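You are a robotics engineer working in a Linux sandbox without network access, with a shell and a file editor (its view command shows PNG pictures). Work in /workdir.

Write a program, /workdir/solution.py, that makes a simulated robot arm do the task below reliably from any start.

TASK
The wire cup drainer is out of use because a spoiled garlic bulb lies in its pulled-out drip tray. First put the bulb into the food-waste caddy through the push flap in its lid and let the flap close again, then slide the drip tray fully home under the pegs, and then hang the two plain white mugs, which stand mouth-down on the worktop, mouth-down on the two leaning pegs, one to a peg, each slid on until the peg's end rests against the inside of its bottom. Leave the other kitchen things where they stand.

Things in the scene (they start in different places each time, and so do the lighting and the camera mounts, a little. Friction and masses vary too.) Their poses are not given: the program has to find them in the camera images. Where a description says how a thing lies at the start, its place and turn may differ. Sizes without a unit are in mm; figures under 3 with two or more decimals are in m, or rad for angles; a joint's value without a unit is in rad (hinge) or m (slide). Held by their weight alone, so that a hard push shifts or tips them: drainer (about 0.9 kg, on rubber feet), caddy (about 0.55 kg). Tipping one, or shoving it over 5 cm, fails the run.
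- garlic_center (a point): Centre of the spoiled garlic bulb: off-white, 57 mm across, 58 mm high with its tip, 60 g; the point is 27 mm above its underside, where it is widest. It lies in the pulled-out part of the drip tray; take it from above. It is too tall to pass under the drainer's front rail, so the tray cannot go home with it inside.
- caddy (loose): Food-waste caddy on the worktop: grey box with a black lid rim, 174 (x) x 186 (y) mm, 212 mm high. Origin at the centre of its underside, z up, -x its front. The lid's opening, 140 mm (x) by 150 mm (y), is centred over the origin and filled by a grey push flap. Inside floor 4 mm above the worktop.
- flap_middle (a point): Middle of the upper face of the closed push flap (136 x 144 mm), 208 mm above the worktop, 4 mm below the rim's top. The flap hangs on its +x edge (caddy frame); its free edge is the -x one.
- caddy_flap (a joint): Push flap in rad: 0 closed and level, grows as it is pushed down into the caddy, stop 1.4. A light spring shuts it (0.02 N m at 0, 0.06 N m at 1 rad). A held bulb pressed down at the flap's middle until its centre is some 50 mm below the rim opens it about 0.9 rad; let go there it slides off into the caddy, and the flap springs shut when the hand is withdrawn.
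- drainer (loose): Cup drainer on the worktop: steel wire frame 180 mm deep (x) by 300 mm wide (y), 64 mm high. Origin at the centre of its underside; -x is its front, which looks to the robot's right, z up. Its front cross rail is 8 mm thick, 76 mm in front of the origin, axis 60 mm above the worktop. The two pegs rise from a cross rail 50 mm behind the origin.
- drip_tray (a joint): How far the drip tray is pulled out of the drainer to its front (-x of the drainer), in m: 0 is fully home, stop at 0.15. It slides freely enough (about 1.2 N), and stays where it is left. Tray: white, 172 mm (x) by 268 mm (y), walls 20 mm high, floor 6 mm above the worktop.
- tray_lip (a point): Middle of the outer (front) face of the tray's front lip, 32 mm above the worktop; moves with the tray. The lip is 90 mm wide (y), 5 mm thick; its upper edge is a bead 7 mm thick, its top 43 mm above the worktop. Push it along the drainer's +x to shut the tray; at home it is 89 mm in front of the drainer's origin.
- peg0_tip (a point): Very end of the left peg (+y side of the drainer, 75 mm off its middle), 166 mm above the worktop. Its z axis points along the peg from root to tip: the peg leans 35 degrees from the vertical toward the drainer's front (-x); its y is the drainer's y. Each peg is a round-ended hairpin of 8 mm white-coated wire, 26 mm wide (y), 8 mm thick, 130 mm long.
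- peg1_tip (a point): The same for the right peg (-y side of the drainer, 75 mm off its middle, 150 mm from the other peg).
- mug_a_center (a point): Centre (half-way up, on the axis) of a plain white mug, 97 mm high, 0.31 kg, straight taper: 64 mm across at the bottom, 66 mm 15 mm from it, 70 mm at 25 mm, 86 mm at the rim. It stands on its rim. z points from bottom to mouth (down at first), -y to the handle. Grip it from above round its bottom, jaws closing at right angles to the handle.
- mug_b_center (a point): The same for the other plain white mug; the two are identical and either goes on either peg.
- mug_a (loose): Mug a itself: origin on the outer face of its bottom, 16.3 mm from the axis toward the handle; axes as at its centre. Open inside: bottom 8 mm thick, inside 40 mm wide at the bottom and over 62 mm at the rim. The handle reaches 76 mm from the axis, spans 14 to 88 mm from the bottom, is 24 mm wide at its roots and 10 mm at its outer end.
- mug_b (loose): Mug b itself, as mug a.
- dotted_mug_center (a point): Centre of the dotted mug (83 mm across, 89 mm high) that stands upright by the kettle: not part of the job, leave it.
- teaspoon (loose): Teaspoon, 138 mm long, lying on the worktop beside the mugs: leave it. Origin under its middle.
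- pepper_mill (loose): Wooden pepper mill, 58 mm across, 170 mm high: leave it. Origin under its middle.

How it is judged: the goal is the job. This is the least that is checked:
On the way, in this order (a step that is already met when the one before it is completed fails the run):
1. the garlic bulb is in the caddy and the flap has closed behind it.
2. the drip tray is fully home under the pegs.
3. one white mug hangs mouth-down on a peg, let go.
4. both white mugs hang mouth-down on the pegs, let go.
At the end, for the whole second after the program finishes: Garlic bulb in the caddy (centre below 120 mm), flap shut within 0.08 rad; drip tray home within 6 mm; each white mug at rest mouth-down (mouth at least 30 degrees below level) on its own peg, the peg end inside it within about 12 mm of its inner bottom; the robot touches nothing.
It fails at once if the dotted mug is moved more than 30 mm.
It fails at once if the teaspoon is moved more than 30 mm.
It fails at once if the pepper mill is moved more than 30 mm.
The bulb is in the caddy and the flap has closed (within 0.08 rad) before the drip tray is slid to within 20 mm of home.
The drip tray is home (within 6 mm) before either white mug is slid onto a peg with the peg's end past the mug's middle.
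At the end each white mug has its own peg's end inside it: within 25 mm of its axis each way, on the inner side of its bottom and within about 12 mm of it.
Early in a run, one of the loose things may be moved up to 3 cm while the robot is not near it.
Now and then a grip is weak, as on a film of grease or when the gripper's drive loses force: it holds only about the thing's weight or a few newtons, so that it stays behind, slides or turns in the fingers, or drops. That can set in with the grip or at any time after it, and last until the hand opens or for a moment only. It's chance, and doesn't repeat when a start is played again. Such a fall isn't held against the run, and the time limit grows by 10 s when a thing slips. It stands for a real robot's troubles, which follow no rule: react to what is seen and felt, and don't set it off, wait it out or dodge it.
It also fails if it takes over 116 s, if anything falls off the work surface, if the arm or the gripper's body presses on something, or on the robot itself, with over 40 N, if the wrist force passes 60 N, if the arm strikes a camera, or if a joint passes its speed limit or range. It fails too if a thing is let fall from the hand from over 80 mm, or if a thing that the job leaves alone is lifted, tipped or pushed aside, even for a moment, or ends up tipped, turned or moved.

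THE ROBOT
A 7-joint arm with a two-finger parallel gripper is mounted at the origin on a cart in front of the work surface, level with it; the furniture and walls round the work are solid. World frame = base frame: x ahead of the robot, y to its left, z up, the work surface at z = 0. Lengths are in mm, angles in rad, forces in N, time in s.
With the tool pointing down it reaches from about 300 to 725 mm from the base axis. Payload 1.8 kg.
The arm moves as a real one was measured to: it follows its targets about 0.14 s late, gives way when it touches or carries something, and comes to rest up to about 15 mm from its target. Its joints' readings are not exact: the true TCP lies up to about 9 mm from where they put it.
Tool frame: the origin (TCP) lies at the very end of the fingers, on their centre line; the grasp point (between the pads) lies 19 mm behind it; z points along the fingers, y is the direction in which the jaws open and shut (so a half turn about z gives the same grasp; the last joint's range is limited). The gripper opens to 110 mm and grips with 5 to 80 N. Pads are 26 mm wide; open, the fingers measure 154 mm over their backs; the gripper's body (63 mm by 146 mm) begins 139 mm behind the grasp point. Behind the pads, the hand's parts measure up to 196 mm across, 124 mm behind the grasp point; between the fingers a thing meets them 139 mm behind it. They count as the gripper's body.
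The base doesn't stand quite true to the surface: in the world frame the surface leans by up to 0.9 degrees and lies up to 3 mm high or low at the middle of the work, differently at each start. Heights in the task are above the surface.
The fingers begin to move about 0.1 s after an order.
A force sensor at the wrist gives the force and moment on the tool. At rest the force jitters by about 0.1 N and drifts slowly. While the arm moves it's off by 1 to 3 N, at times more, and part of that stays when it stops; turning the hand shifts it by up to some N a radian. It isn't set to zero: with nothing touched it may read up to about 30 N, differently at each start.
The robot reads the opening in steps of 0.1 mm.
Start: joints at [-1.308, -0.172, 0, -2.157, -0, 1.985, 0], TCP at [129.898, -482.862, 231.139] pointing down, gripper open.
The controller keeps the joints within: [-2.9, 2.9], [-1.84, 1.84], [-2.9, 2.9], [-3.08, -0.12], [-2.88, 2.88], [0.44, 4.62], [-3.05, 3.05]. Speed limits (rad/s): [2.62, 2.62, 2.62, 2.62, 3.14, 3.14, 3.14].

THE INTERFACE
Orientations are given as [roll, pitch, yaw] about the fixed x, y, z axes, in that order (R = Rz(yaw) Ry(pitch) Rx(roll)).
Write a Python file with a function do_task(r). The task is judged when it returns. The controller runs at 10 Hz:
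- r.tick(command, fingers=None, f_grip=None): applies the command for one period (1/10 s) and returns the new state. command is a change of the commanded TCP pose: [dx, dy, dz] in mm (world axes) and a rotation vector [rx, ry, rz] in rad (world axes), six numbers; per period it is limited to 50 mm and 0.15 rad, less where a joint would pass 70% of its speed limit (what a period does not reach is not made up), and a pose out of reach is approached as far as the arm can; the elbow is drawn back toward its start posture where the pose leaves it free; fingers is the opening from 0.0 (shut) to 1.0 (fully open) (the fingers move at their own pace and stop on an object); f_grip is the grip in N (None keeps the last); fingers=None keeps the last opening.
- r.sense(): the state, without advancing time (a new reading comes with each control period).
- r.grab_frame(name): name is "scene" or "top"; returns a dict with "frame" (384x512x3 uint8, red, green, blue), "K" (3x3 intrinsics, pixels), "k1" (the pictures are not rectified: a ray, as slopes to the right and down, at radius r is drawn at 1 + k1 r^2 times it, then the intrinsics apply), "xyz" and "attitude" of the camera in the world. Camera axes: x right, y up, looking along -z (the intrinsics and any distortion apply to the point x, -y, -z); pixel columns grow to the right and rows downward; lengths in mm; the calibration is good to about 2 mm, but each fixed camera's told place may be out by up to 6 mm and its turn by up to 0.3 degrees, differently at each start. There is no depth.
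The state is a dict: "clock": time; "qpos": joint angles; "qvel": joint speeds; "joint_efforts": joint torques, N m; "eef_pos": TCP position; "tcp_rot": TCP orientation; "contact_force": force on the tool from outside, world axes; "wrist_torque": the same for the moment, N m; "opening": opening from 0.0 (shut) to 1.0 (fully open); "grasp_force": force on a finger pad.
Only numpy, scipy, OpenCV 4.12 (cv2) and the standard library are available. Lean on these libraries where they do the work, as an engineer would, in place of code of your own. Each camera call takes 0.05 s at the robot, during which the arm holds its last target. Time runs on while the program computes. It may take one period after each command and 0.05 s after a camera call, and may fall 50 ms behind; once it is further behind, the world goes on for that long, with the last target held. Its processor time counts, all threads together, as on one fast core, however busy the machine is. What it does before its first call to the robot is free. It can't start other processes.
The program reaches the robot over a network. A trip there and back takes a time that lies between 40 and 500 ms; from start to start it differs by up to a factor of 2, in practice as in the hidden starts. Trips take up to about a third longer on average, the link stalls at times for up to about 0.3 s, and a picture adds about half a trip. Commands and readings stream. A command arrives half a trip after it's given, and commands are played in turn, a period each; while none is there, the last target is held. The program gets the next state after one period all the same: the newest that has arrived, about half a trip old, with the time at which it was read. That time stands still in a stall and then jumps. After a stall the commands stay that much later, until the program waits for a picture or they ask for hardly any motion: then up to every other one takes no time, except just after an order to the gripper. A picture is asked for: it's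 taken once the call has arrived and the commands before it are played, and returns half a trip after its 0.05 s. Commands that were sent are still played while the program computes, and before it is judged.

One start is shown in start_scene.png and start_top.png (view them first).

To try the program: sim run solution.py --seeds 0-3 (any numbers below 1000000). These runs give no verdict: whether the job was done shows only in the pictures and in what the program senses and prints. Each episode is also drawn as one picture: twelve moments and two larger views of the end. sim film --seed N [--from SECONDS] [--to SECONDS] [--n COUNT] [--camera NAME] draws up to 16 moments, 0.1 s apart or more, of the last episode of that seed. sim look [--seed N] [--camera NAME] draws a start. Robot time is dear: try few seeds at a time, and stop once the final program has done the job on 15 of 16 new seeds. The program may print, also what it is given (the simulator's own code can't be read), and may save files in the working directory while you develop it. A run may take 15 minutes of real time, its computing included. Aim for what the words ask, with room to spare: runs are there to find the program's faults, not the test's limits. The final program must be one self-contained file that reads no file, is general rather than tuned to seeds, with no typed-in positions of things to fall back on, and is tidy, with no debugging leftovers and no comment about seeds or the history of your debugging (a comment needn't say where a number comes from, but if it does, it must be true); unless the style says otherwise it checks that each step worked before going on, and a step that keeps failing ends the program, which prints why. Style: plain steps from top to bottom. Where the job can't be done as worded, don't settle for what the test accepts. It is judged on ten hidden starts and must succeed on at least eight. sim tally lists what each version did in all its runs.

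View /workdir/start_scene.png

View /workdir/start_top.png

```bash
cd /workdir; ls -la; sim --help; sim run --help; sim film --help; sim look --help; nproc; python3 -V
```

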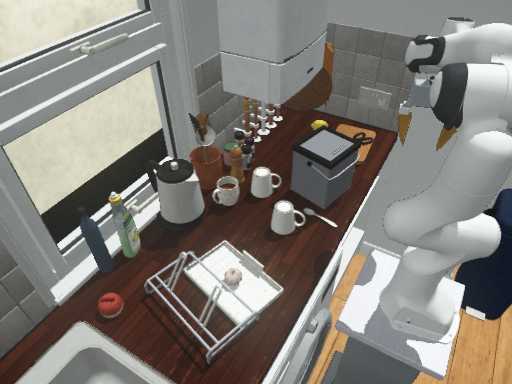

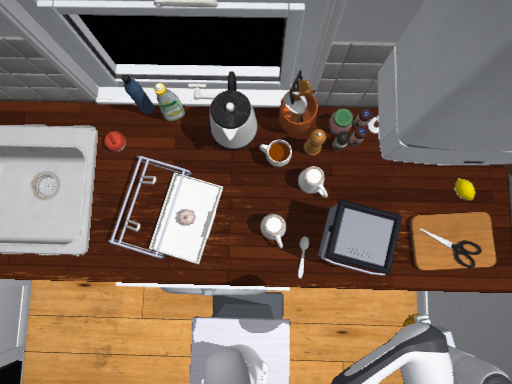

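```text
total 620
drwxr-xr-x  3 agent agent   4096 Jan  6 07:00 .
drwxr-xr-x 23 root  root    4096 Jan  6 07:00 ..
drwxr-xr-x  2 agent agent   4096 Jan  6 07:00 pics
-rw-r--r--  1 agent agent 327115 Jan  1  1970 start_scene.png
-rw-r--r--  1 agent agent 292975 Jan  1  1970 start_top.png
usage: sim [-h] {run,look,film,tally} ...

positional arguments:
  {run,look,film,tally}

options:
  -h, --help            show this help message and exit
usage: sim run [-h] [--seeds SEEDS] [--film] program

positional arguments:
  program

options:
  -h, --help     show this help message and exit
  --seeds SEEDS
  --film
usage: sim film [-h] [--seed SEED] [--from START] [--to STOP] [--n N]
                [--camera CAMERA]

options:
  -h, --help       show this help message and exit
  --seed SEED
  --from START
  --to STOP
  --n N
  --camera CAMERA
usage: sim look [-h] [--seed SEED] [--camera CAMERA]

options:
  -h, --help       show this help message and exit
  --seed SEED
  --camera CAMERA
4
Python 3.13.15
```

```bash
cd /workdir; mkdir -p data; cat > grab.py <<'E'
import pickle, os, time, numpy as np
def do_task(r):
    s=r.sense()
    d={n:r.grab_frame(n) for n in ("top","scene")}
    d['s']=s
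    n=len([f for f in os.listdir('/workdir/data') if f.startswith('f')])
    pickle.dump(d,open('/workdir/data/f%d.pkl'%n,'wb'))
    print(n,s)
    for k in ("top","scene"): print({a:b for a,b in d[k].items() if a!='frame'})
    print(r.sense()['clock'])
E
time sim run grab.py --seeds 0-1; ls data pics; sim tally
```

```text
seed 0: ran (1.92 s)
  peaks (forces smoothed over 0.04 s; joint_speed as a share of its limit): {'wrist_N': 0.05, 'joint_speed': 0.0}
  printed:
    0 {'clock': 0.0, 'qpos': array([-1.30800415e+00, -1.72520718e-01,  1.88715362e-05, -2.15731441e+00,
           -2.28056596e-07,  1.98513171e+00,  8.51265511e-06]), 'qvel': array([-3.73242871e-03, -1.75043275e-03, -2.97891536e-03,  5.12885036e-05,
            2.06061575e-03,  5.79718898e-03,  2.38322948e-04]), 'joint_efforts': array([-5.32546156e-02, -2.67027611e+01, -2.08262976e-01,  2.51463469e+01,
            7.24107124e-01,  2.65953790e+00, -2.19080189e-02]), 'eef_pos': array([ 129.86991547, -482.72923051,  231.25914782]), 'tcp_rot': array([ 3.14158921e+00, -3.38021186e-04, -1.30799398e+00]), 'contact_force': array([ 2.40748389,  4.57538373, -7.66046312]), 'wrist_torque': array([ 0.15288532, -0.01042828,  0.04045806]), 'grasp_force': 0.0, 'opening': 1.0004343891402716}
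    {'K': array([[433.71052175,   0.        , 252.1162527 ],
           [  0.        , 433.71052175, 187.70634487],
           [  0.        ,   0.        ,   1.        ]]), 'k1': -0.0031588231739014317, 'xyz': array([ 378.80377555,  -41.75897889, 1445.30914324]), 'attitude': array([ 0.13894067,  0.0062684 , -1.56816213])}
    {'K': array([[375.2847211 ,   0.        , 251.97343918],
           [  0.        , 375.2847211 , 193.37595666],
           [  0.        ,   0.        ,   1.        ]]), 'k1': -0.04517171057814157, 'xyz': array([ 66.8415538 , 696.75483766, 960.36886247]), 'attitude': array([ 0.8240885 ,  0.02264178, -2.61835093])}
    0.525
seed 1: ran (2.22 s)
  peaks (forces smoothed over 0.04 s; joint_speed as a share of its limit): {'wrist_N': 0.03, 'joint_speed': 0.0}
  printed:
    1 {'clock': 0.0, 'qpos': array([-1.30799919e+00, -1.72519144e-01,  1.23173251e-05, -2.15731967e+00,
            1.29425621e-06,  1.98514318e+00, -2.38133840e-06]), 'qvel': array([-0.00299018, -0.00033079,  0.00382508,  0.00295056,  0.00194751,
            0.00301876,  0.00187906]), 'joint_efforts': array([ 3.31904495e-01, -2.68652862e+01,  2.42995597e-01,  2.51122696e+01,
            7.50066689e-01,  2.64339066e+00, -2.20553184e-02]), 'eef_pos': array([ 129.87013488, -482.73081512,  231.25688425]), 'tcp_rot': array([ 3.14159172e+00, -3.42656395e-04, -1.30798519e+00]), 'contact_force': array([ 0.66703927, -4.39877974, -1.9763505 ]), 'wrist_torque': array([ 0.01196385, -0.01031372,  0.01504161]), 'grasp_force': 0.0, 'opening': 1.0004343891402716}
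    {'K': array([[433.71052175,   0.        , 252.1162527 ],
           [  0.        , 433.71052175, 187.70634487],
           [  0.        ,   0.        ,   1.        ]]), 'k1': -0.0031588231739014317, 'xyz': array([ 396.07680869,  -39.2012985 , 1439.89507456]), 'attitude': array([ 0.10228006, -0.00553293, -1.58993059])}
    {'K': array([[375.2847211 ,   0.        , 251.97343918],
           [  0.        , 375.2847211 , 193.37595666],
           [  0.        ,   0.        ,   1.        ]]), 'k1': -0.04517171057814157, 'xyz': array([ 94.64397319, 723.9166155 , 958.95138408]), 'attitude': array([ 0.82378234, -0.00682673, -2.56917358])}
    0.7333
2 run
data:
f0.pkl
f1.pkl

pics:
version 1, grab.py: 2 runs, on seeds 0-1; peak wrist force 0 N, highest fall 0 mm, largest shift of a thing to be left alone 1 mm
The program as it stands hasn't run.

real	0m14.217s
user	0m0.025s
sys	0m0.008s
```

```bash
cd /workdir; sim run grab.py --seeds 2-11 | grep -v '^  ' ; sim look --seed 0; sim look --seed 0 --camera scene; ls -la pics data; cat > show.py <<'E'
import pickle,cv2,numpy as np,sys
D=[pickle.load(open(f'data/f{i}.pkl','rb')) for i in range(12)]
for cam,(x0,x1,y0,y1) in (('top',(70,450,90,310)),('scene',(100,420,100,380))):
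  for k in range(2):
    T=[cv2.resize(d[cam]['frame'][y0:y1,x0:x1,::-1],None,fx=2,fy=2,interpolation=cv2.INTER_CUBIC) for d in D[6*k:6*k+6]]
    n=2 if cam=='top' else 3
    cv2.imwrite(f'pics/m_{cam}{k}.png',np.vstack([np.hstack(T[i:i+n]) for i in range(0,6,n)]))
E
python3 show.py
```

```text
seed 2: ran (1.9 s)
seed 3: ran (1.93 s)
seed 4: ran (2.1 s)
seed 5: ran (2.11 s)
seed 6: ran (1.93 s)
seed 7: ran (2.14 s)
seed 8: ran (2.31 s)
seed 9: ran (2.06 s)
seed 10: ran (2.02 s)
seed 11: ran (2.06 s)
10 run
picture: /workdir/pics/look_1.png
picture: /workdir/pics/look_2.png
data:
total 13880
drwxr-xr-x 2 agent agent    4096 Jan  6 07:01 .
drwxr-xr-x 4 agent agent    4096 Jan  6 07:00 ..
-rw-r--r-- 1 agent agent 1181032 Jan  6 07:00 f0.pkl
-rw-r--r-- 1 agent agent 1181032 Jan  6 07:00 f1.pkl
-rw-r--r-- 1 agent agent 1181032 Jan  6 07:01 f10.pkl
-rw-r--r-- 1 agent agent 1181032 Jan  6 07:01 f11.pkl
-rw-r--r-- 1 agent agent 1181032 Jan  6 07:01 f2.pkl
-rw-r--r-- 1 agent agent 1181032 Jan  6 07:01 f3.pkl
-rw-r--r-- 1 agent agent 1181032 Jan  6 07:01 f4.pkl
-rw-r--r-- 1 agent agent 1181032 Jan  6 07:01 f5.pkl
-rw-r--r-- 1 agent agent 1181032 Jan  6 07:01 f6.pkl
-rw-r--r-- 1 agent agent 1181032 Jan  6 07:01 f7.pkl
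-rw-r--r-- 1 agent agent 1181032 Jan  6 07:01 f8.pkl
-rw-r--r-- 1 agent agent 1181032 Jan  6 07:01 f9.pkl

pics:
total 648
drwxr-xr-x 2 agent agent   4096 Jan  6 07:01 .
drwxr-xr-x 4 agent agent   4096 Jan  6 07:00 ..
-rw-r--r-- 1 agent agent 326455 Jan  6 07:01 look_1.png
-rw-r--r-- 1 agent agent 326455 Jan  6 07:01 look_2.png
```

View /workdir/pics/m_top0.png

View /workdir/pics/m_top1.png

View /workdir/pics/m_scene0.png

View /workdir/pics/m_scene1.png

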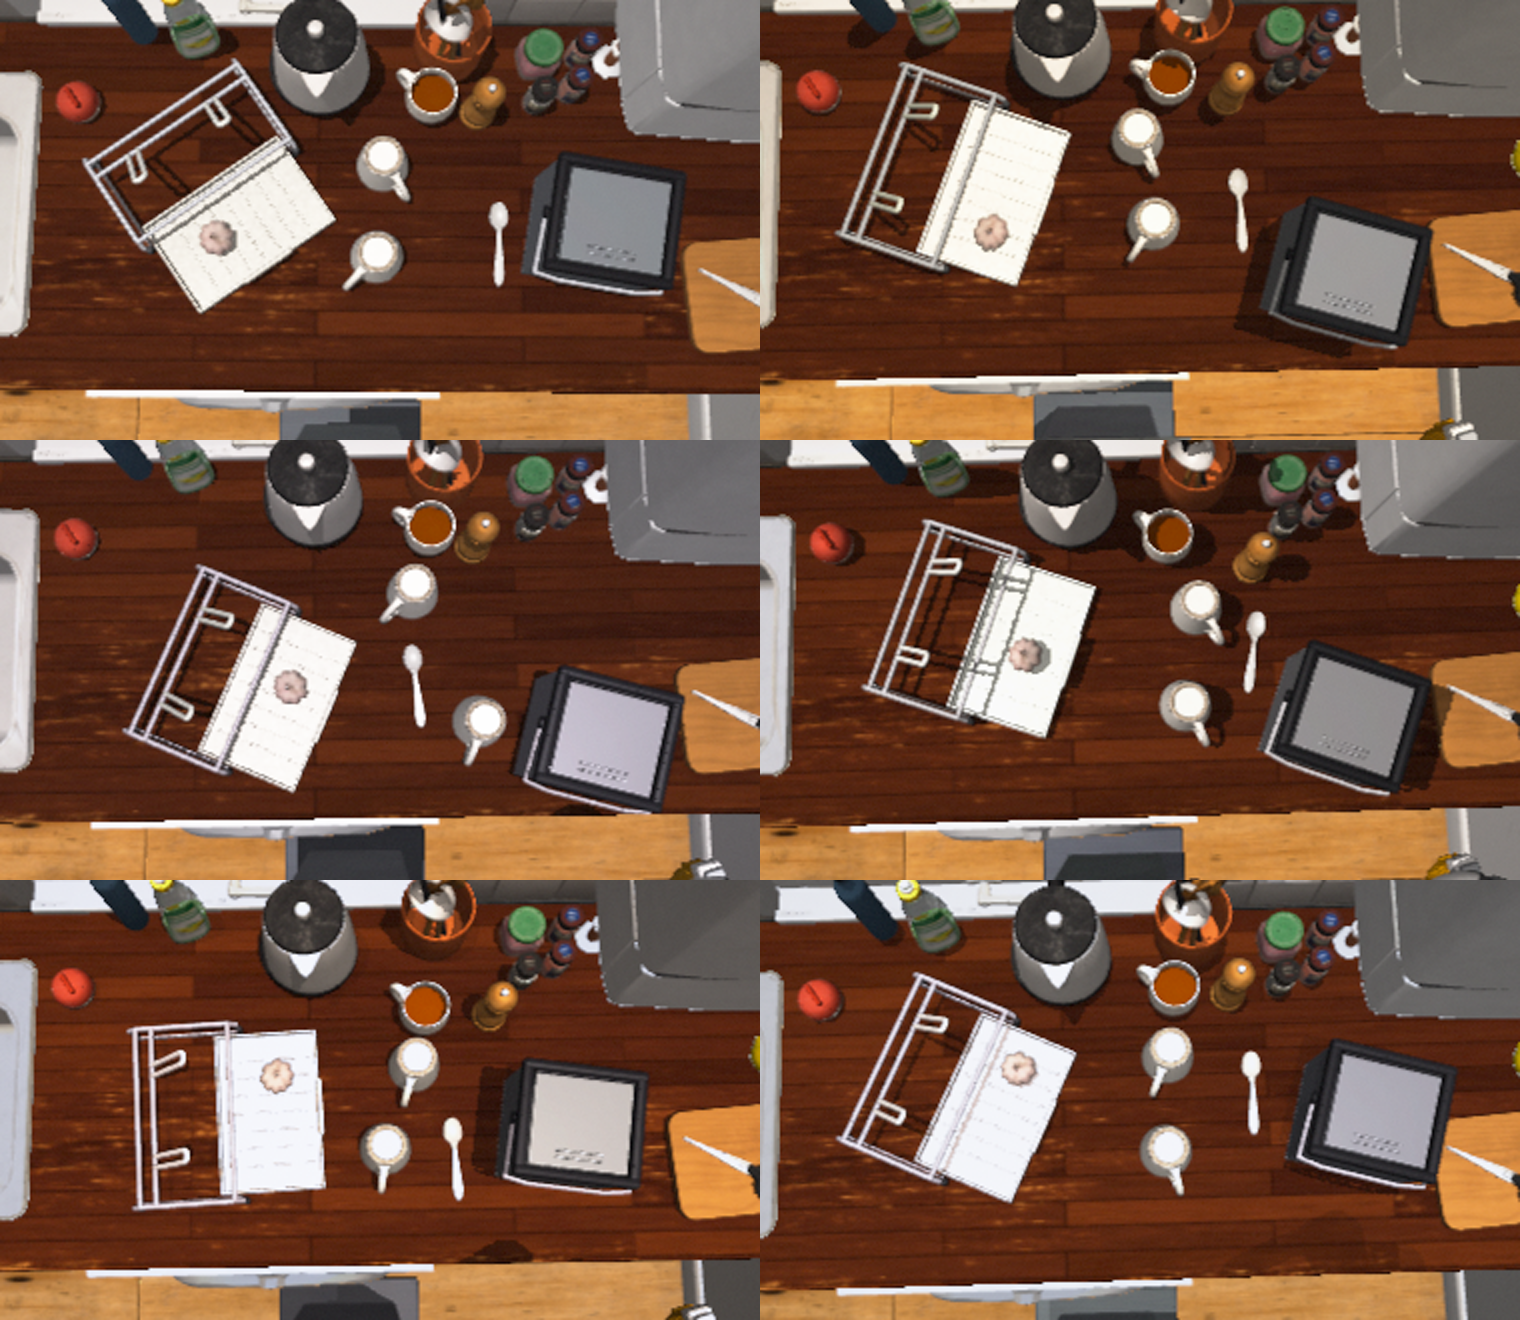

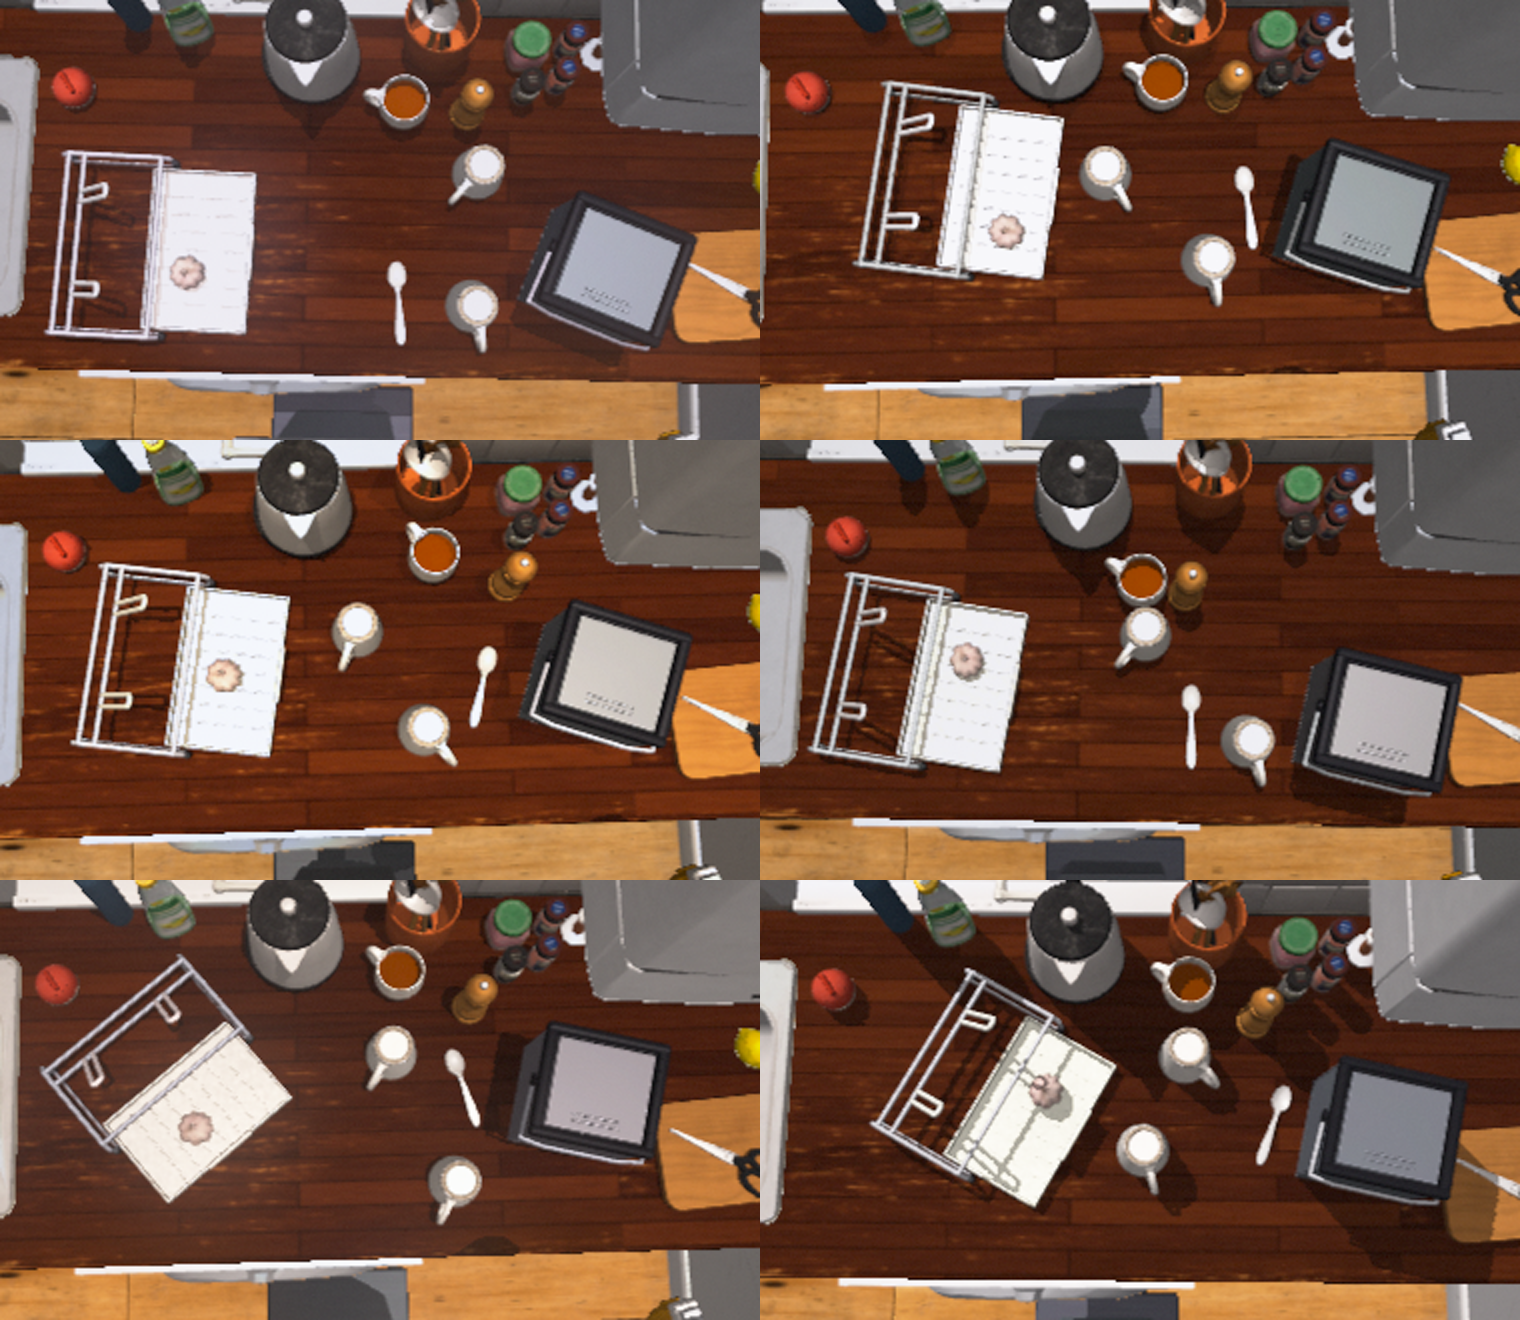

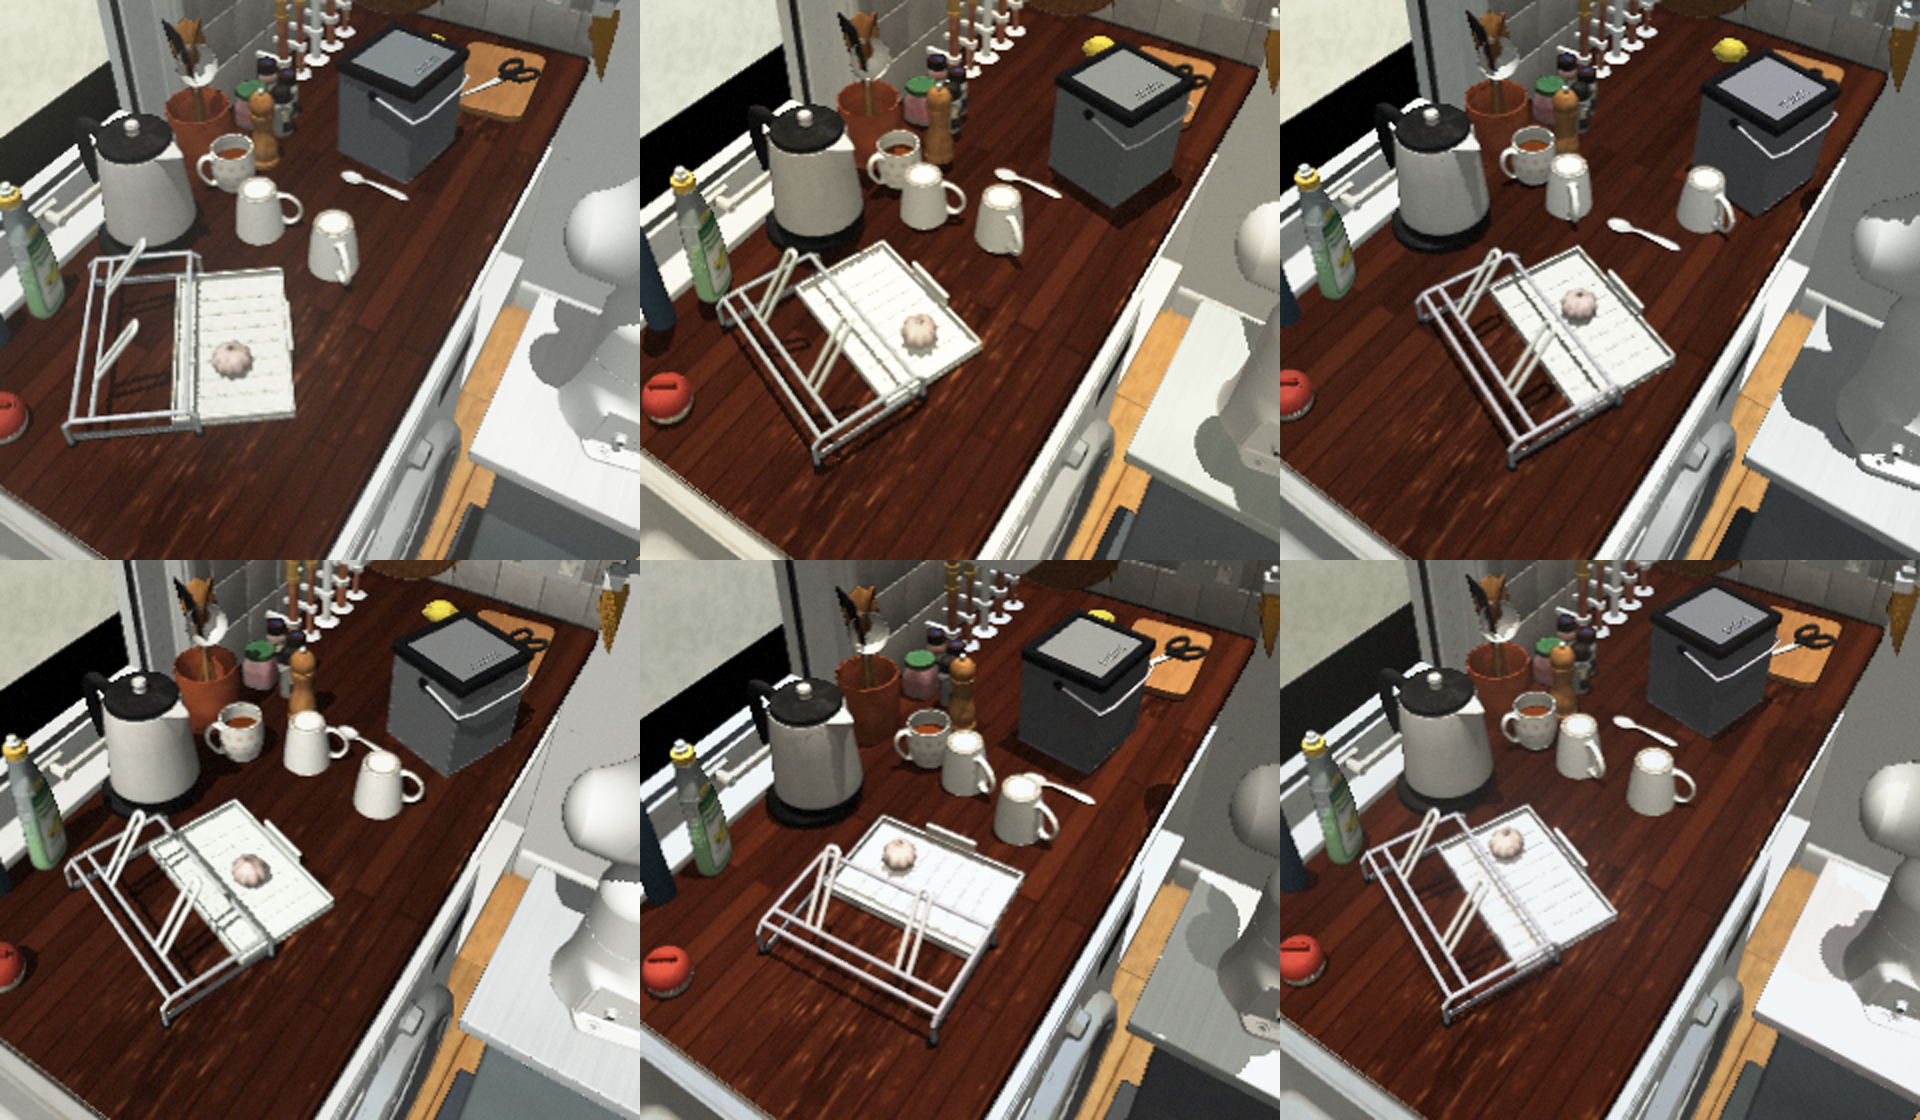

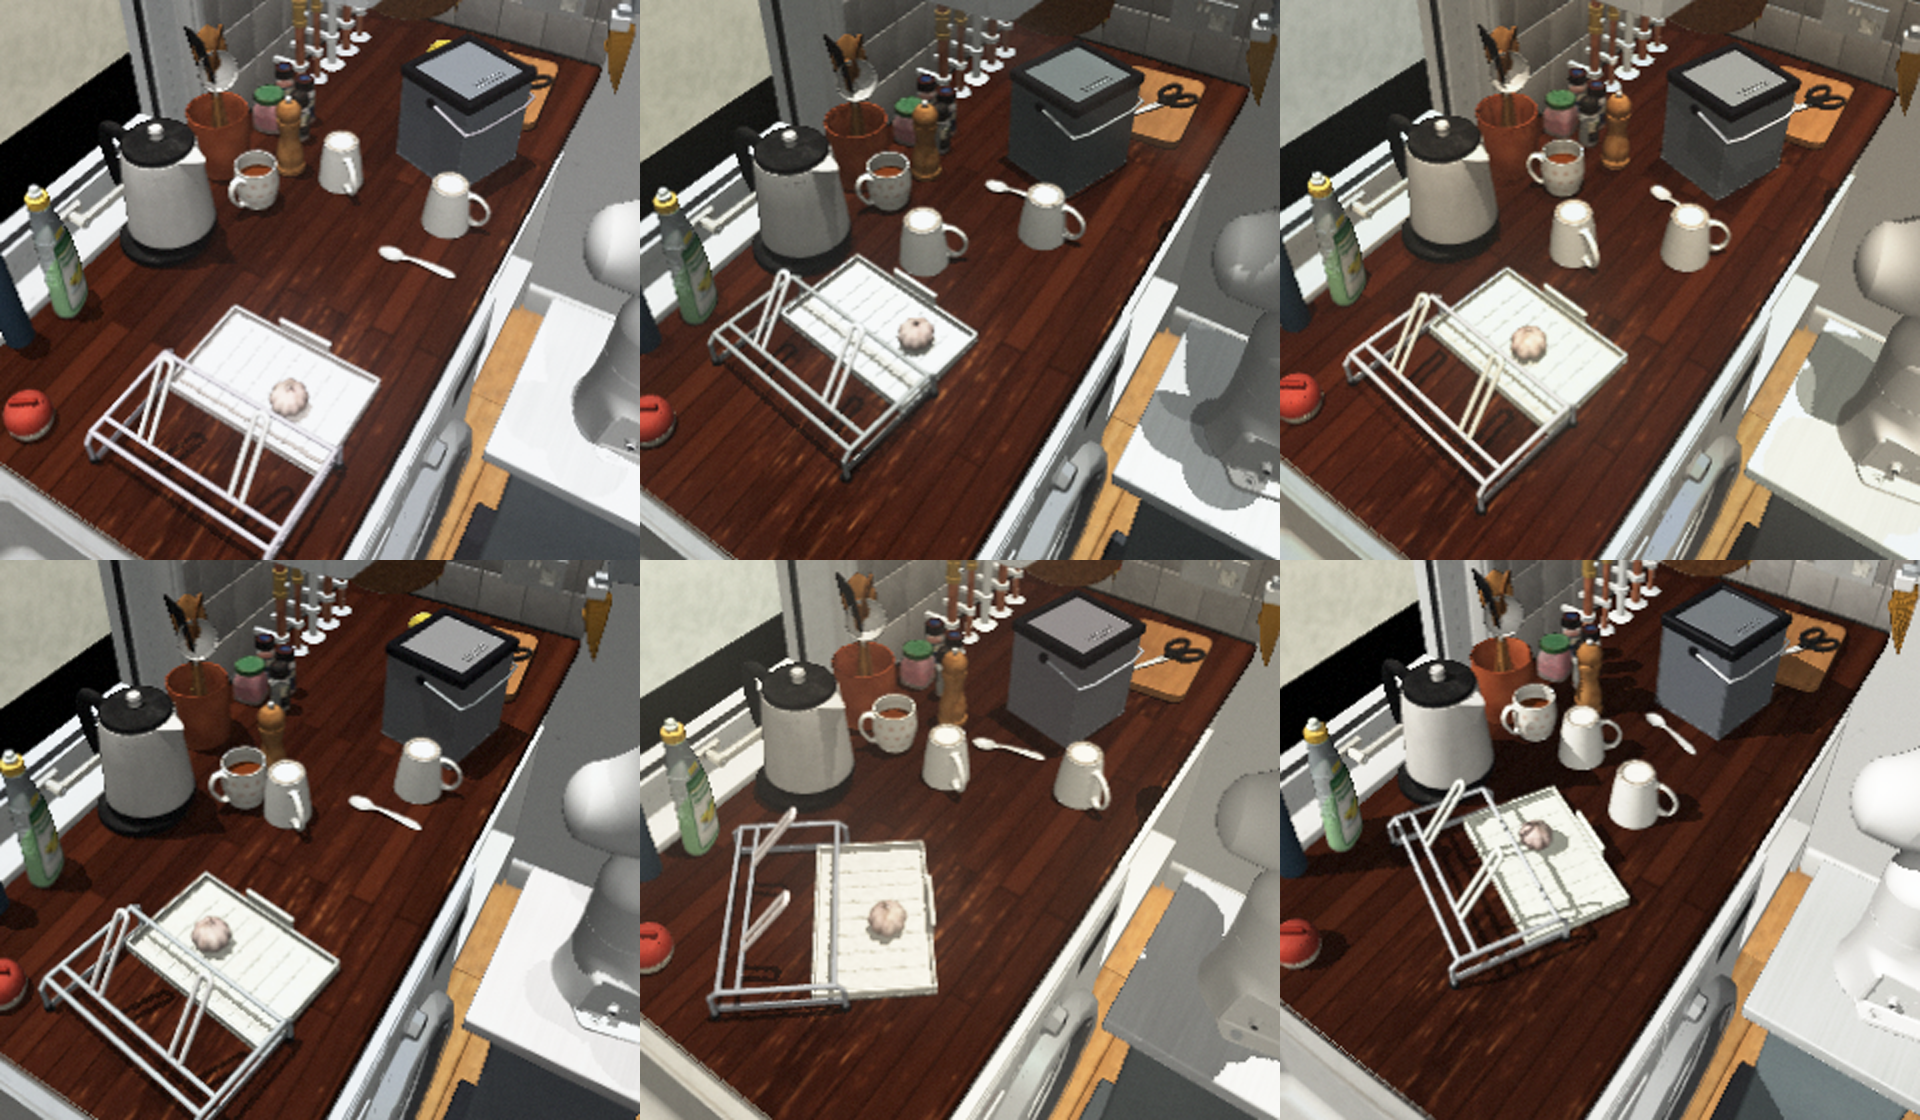

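```bash
cd /workdir; cat > lib.py <<'E'
import pickle,cv2,numpy as np
from scipy.spatial.transform import Rotation as Rot
def load(i): return pickle.load(open(f'/workdir/data/f{i}.pkl','rb'))
def proj(c,P):
    R=Rot.from_euler('xyz',c['attitude']).as_matrix()
    q=(np.asarray(P,float)-c['xyz'])@R
    s=np.stack([q[...,0]/-q[...,2],q[...,1]/q[...,2]],-1)
    s=s*(1+c['k1']*(s**2).sum(-1,keepdims=True))
    return s*c['K'][0,0]+c['K'][:2,2]
def ortho(c,z,res=1.0,x=(200,900),y=(-600,600)):
    X,Y=np.meshgrid(np.arange(x[1],x[0],-res),np.arange(y[1],y[0],-res),indexing='ij')
    uv=proj(c,np.stack([X,Y,0*X+z],-1)).astype(np.float32)
    return cv2.remap(c['frame'],uv[...,0],uv[...,1],cv2.INTER_CUBIC)
E
python3 - <<'E'
from lib import *
d=load(4)
o=ortho(d['top'],60)[...,::-1].copy()
for x in range(200,901,100): cv2.putText(o,str(x),(0,900-x),0,.5,(0,255,0)); cv2.line(o,(0,900-x),(1200,900-x),(0,120,0))
for y in range(-600,601,100): cv2.putText(o,str(y),(600-y,690),0,.5,(0,255,0)); cv2.line(o,(600-y,0),(600-y,700),(0,120,0))
a=cv2.resize(load(10)['scene']['frame'][140:340,130:330,::-1],None,fx=6,fy=6,interpolation=cv2.INTER_CUBIC)
cv2.imwrite('pics/a.png',o);
b=cv2.resize(d['scene']['frame'][150:350,140:340,::-1],None,fx=5,fy=5,interpolation=cv2.INTER_CUBIC)
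a=cv2.resize(load(10)['scene']['frame'][140:340,120:320,::-1],None,fx=5,fy=5,interpolation=cv2.INTER_CUBIC)
cv2.imwrite('pics/b.png',np.hstack([a,b]))
E
```

View /workdir/pics/a.png

View /workdir/pics/b.png

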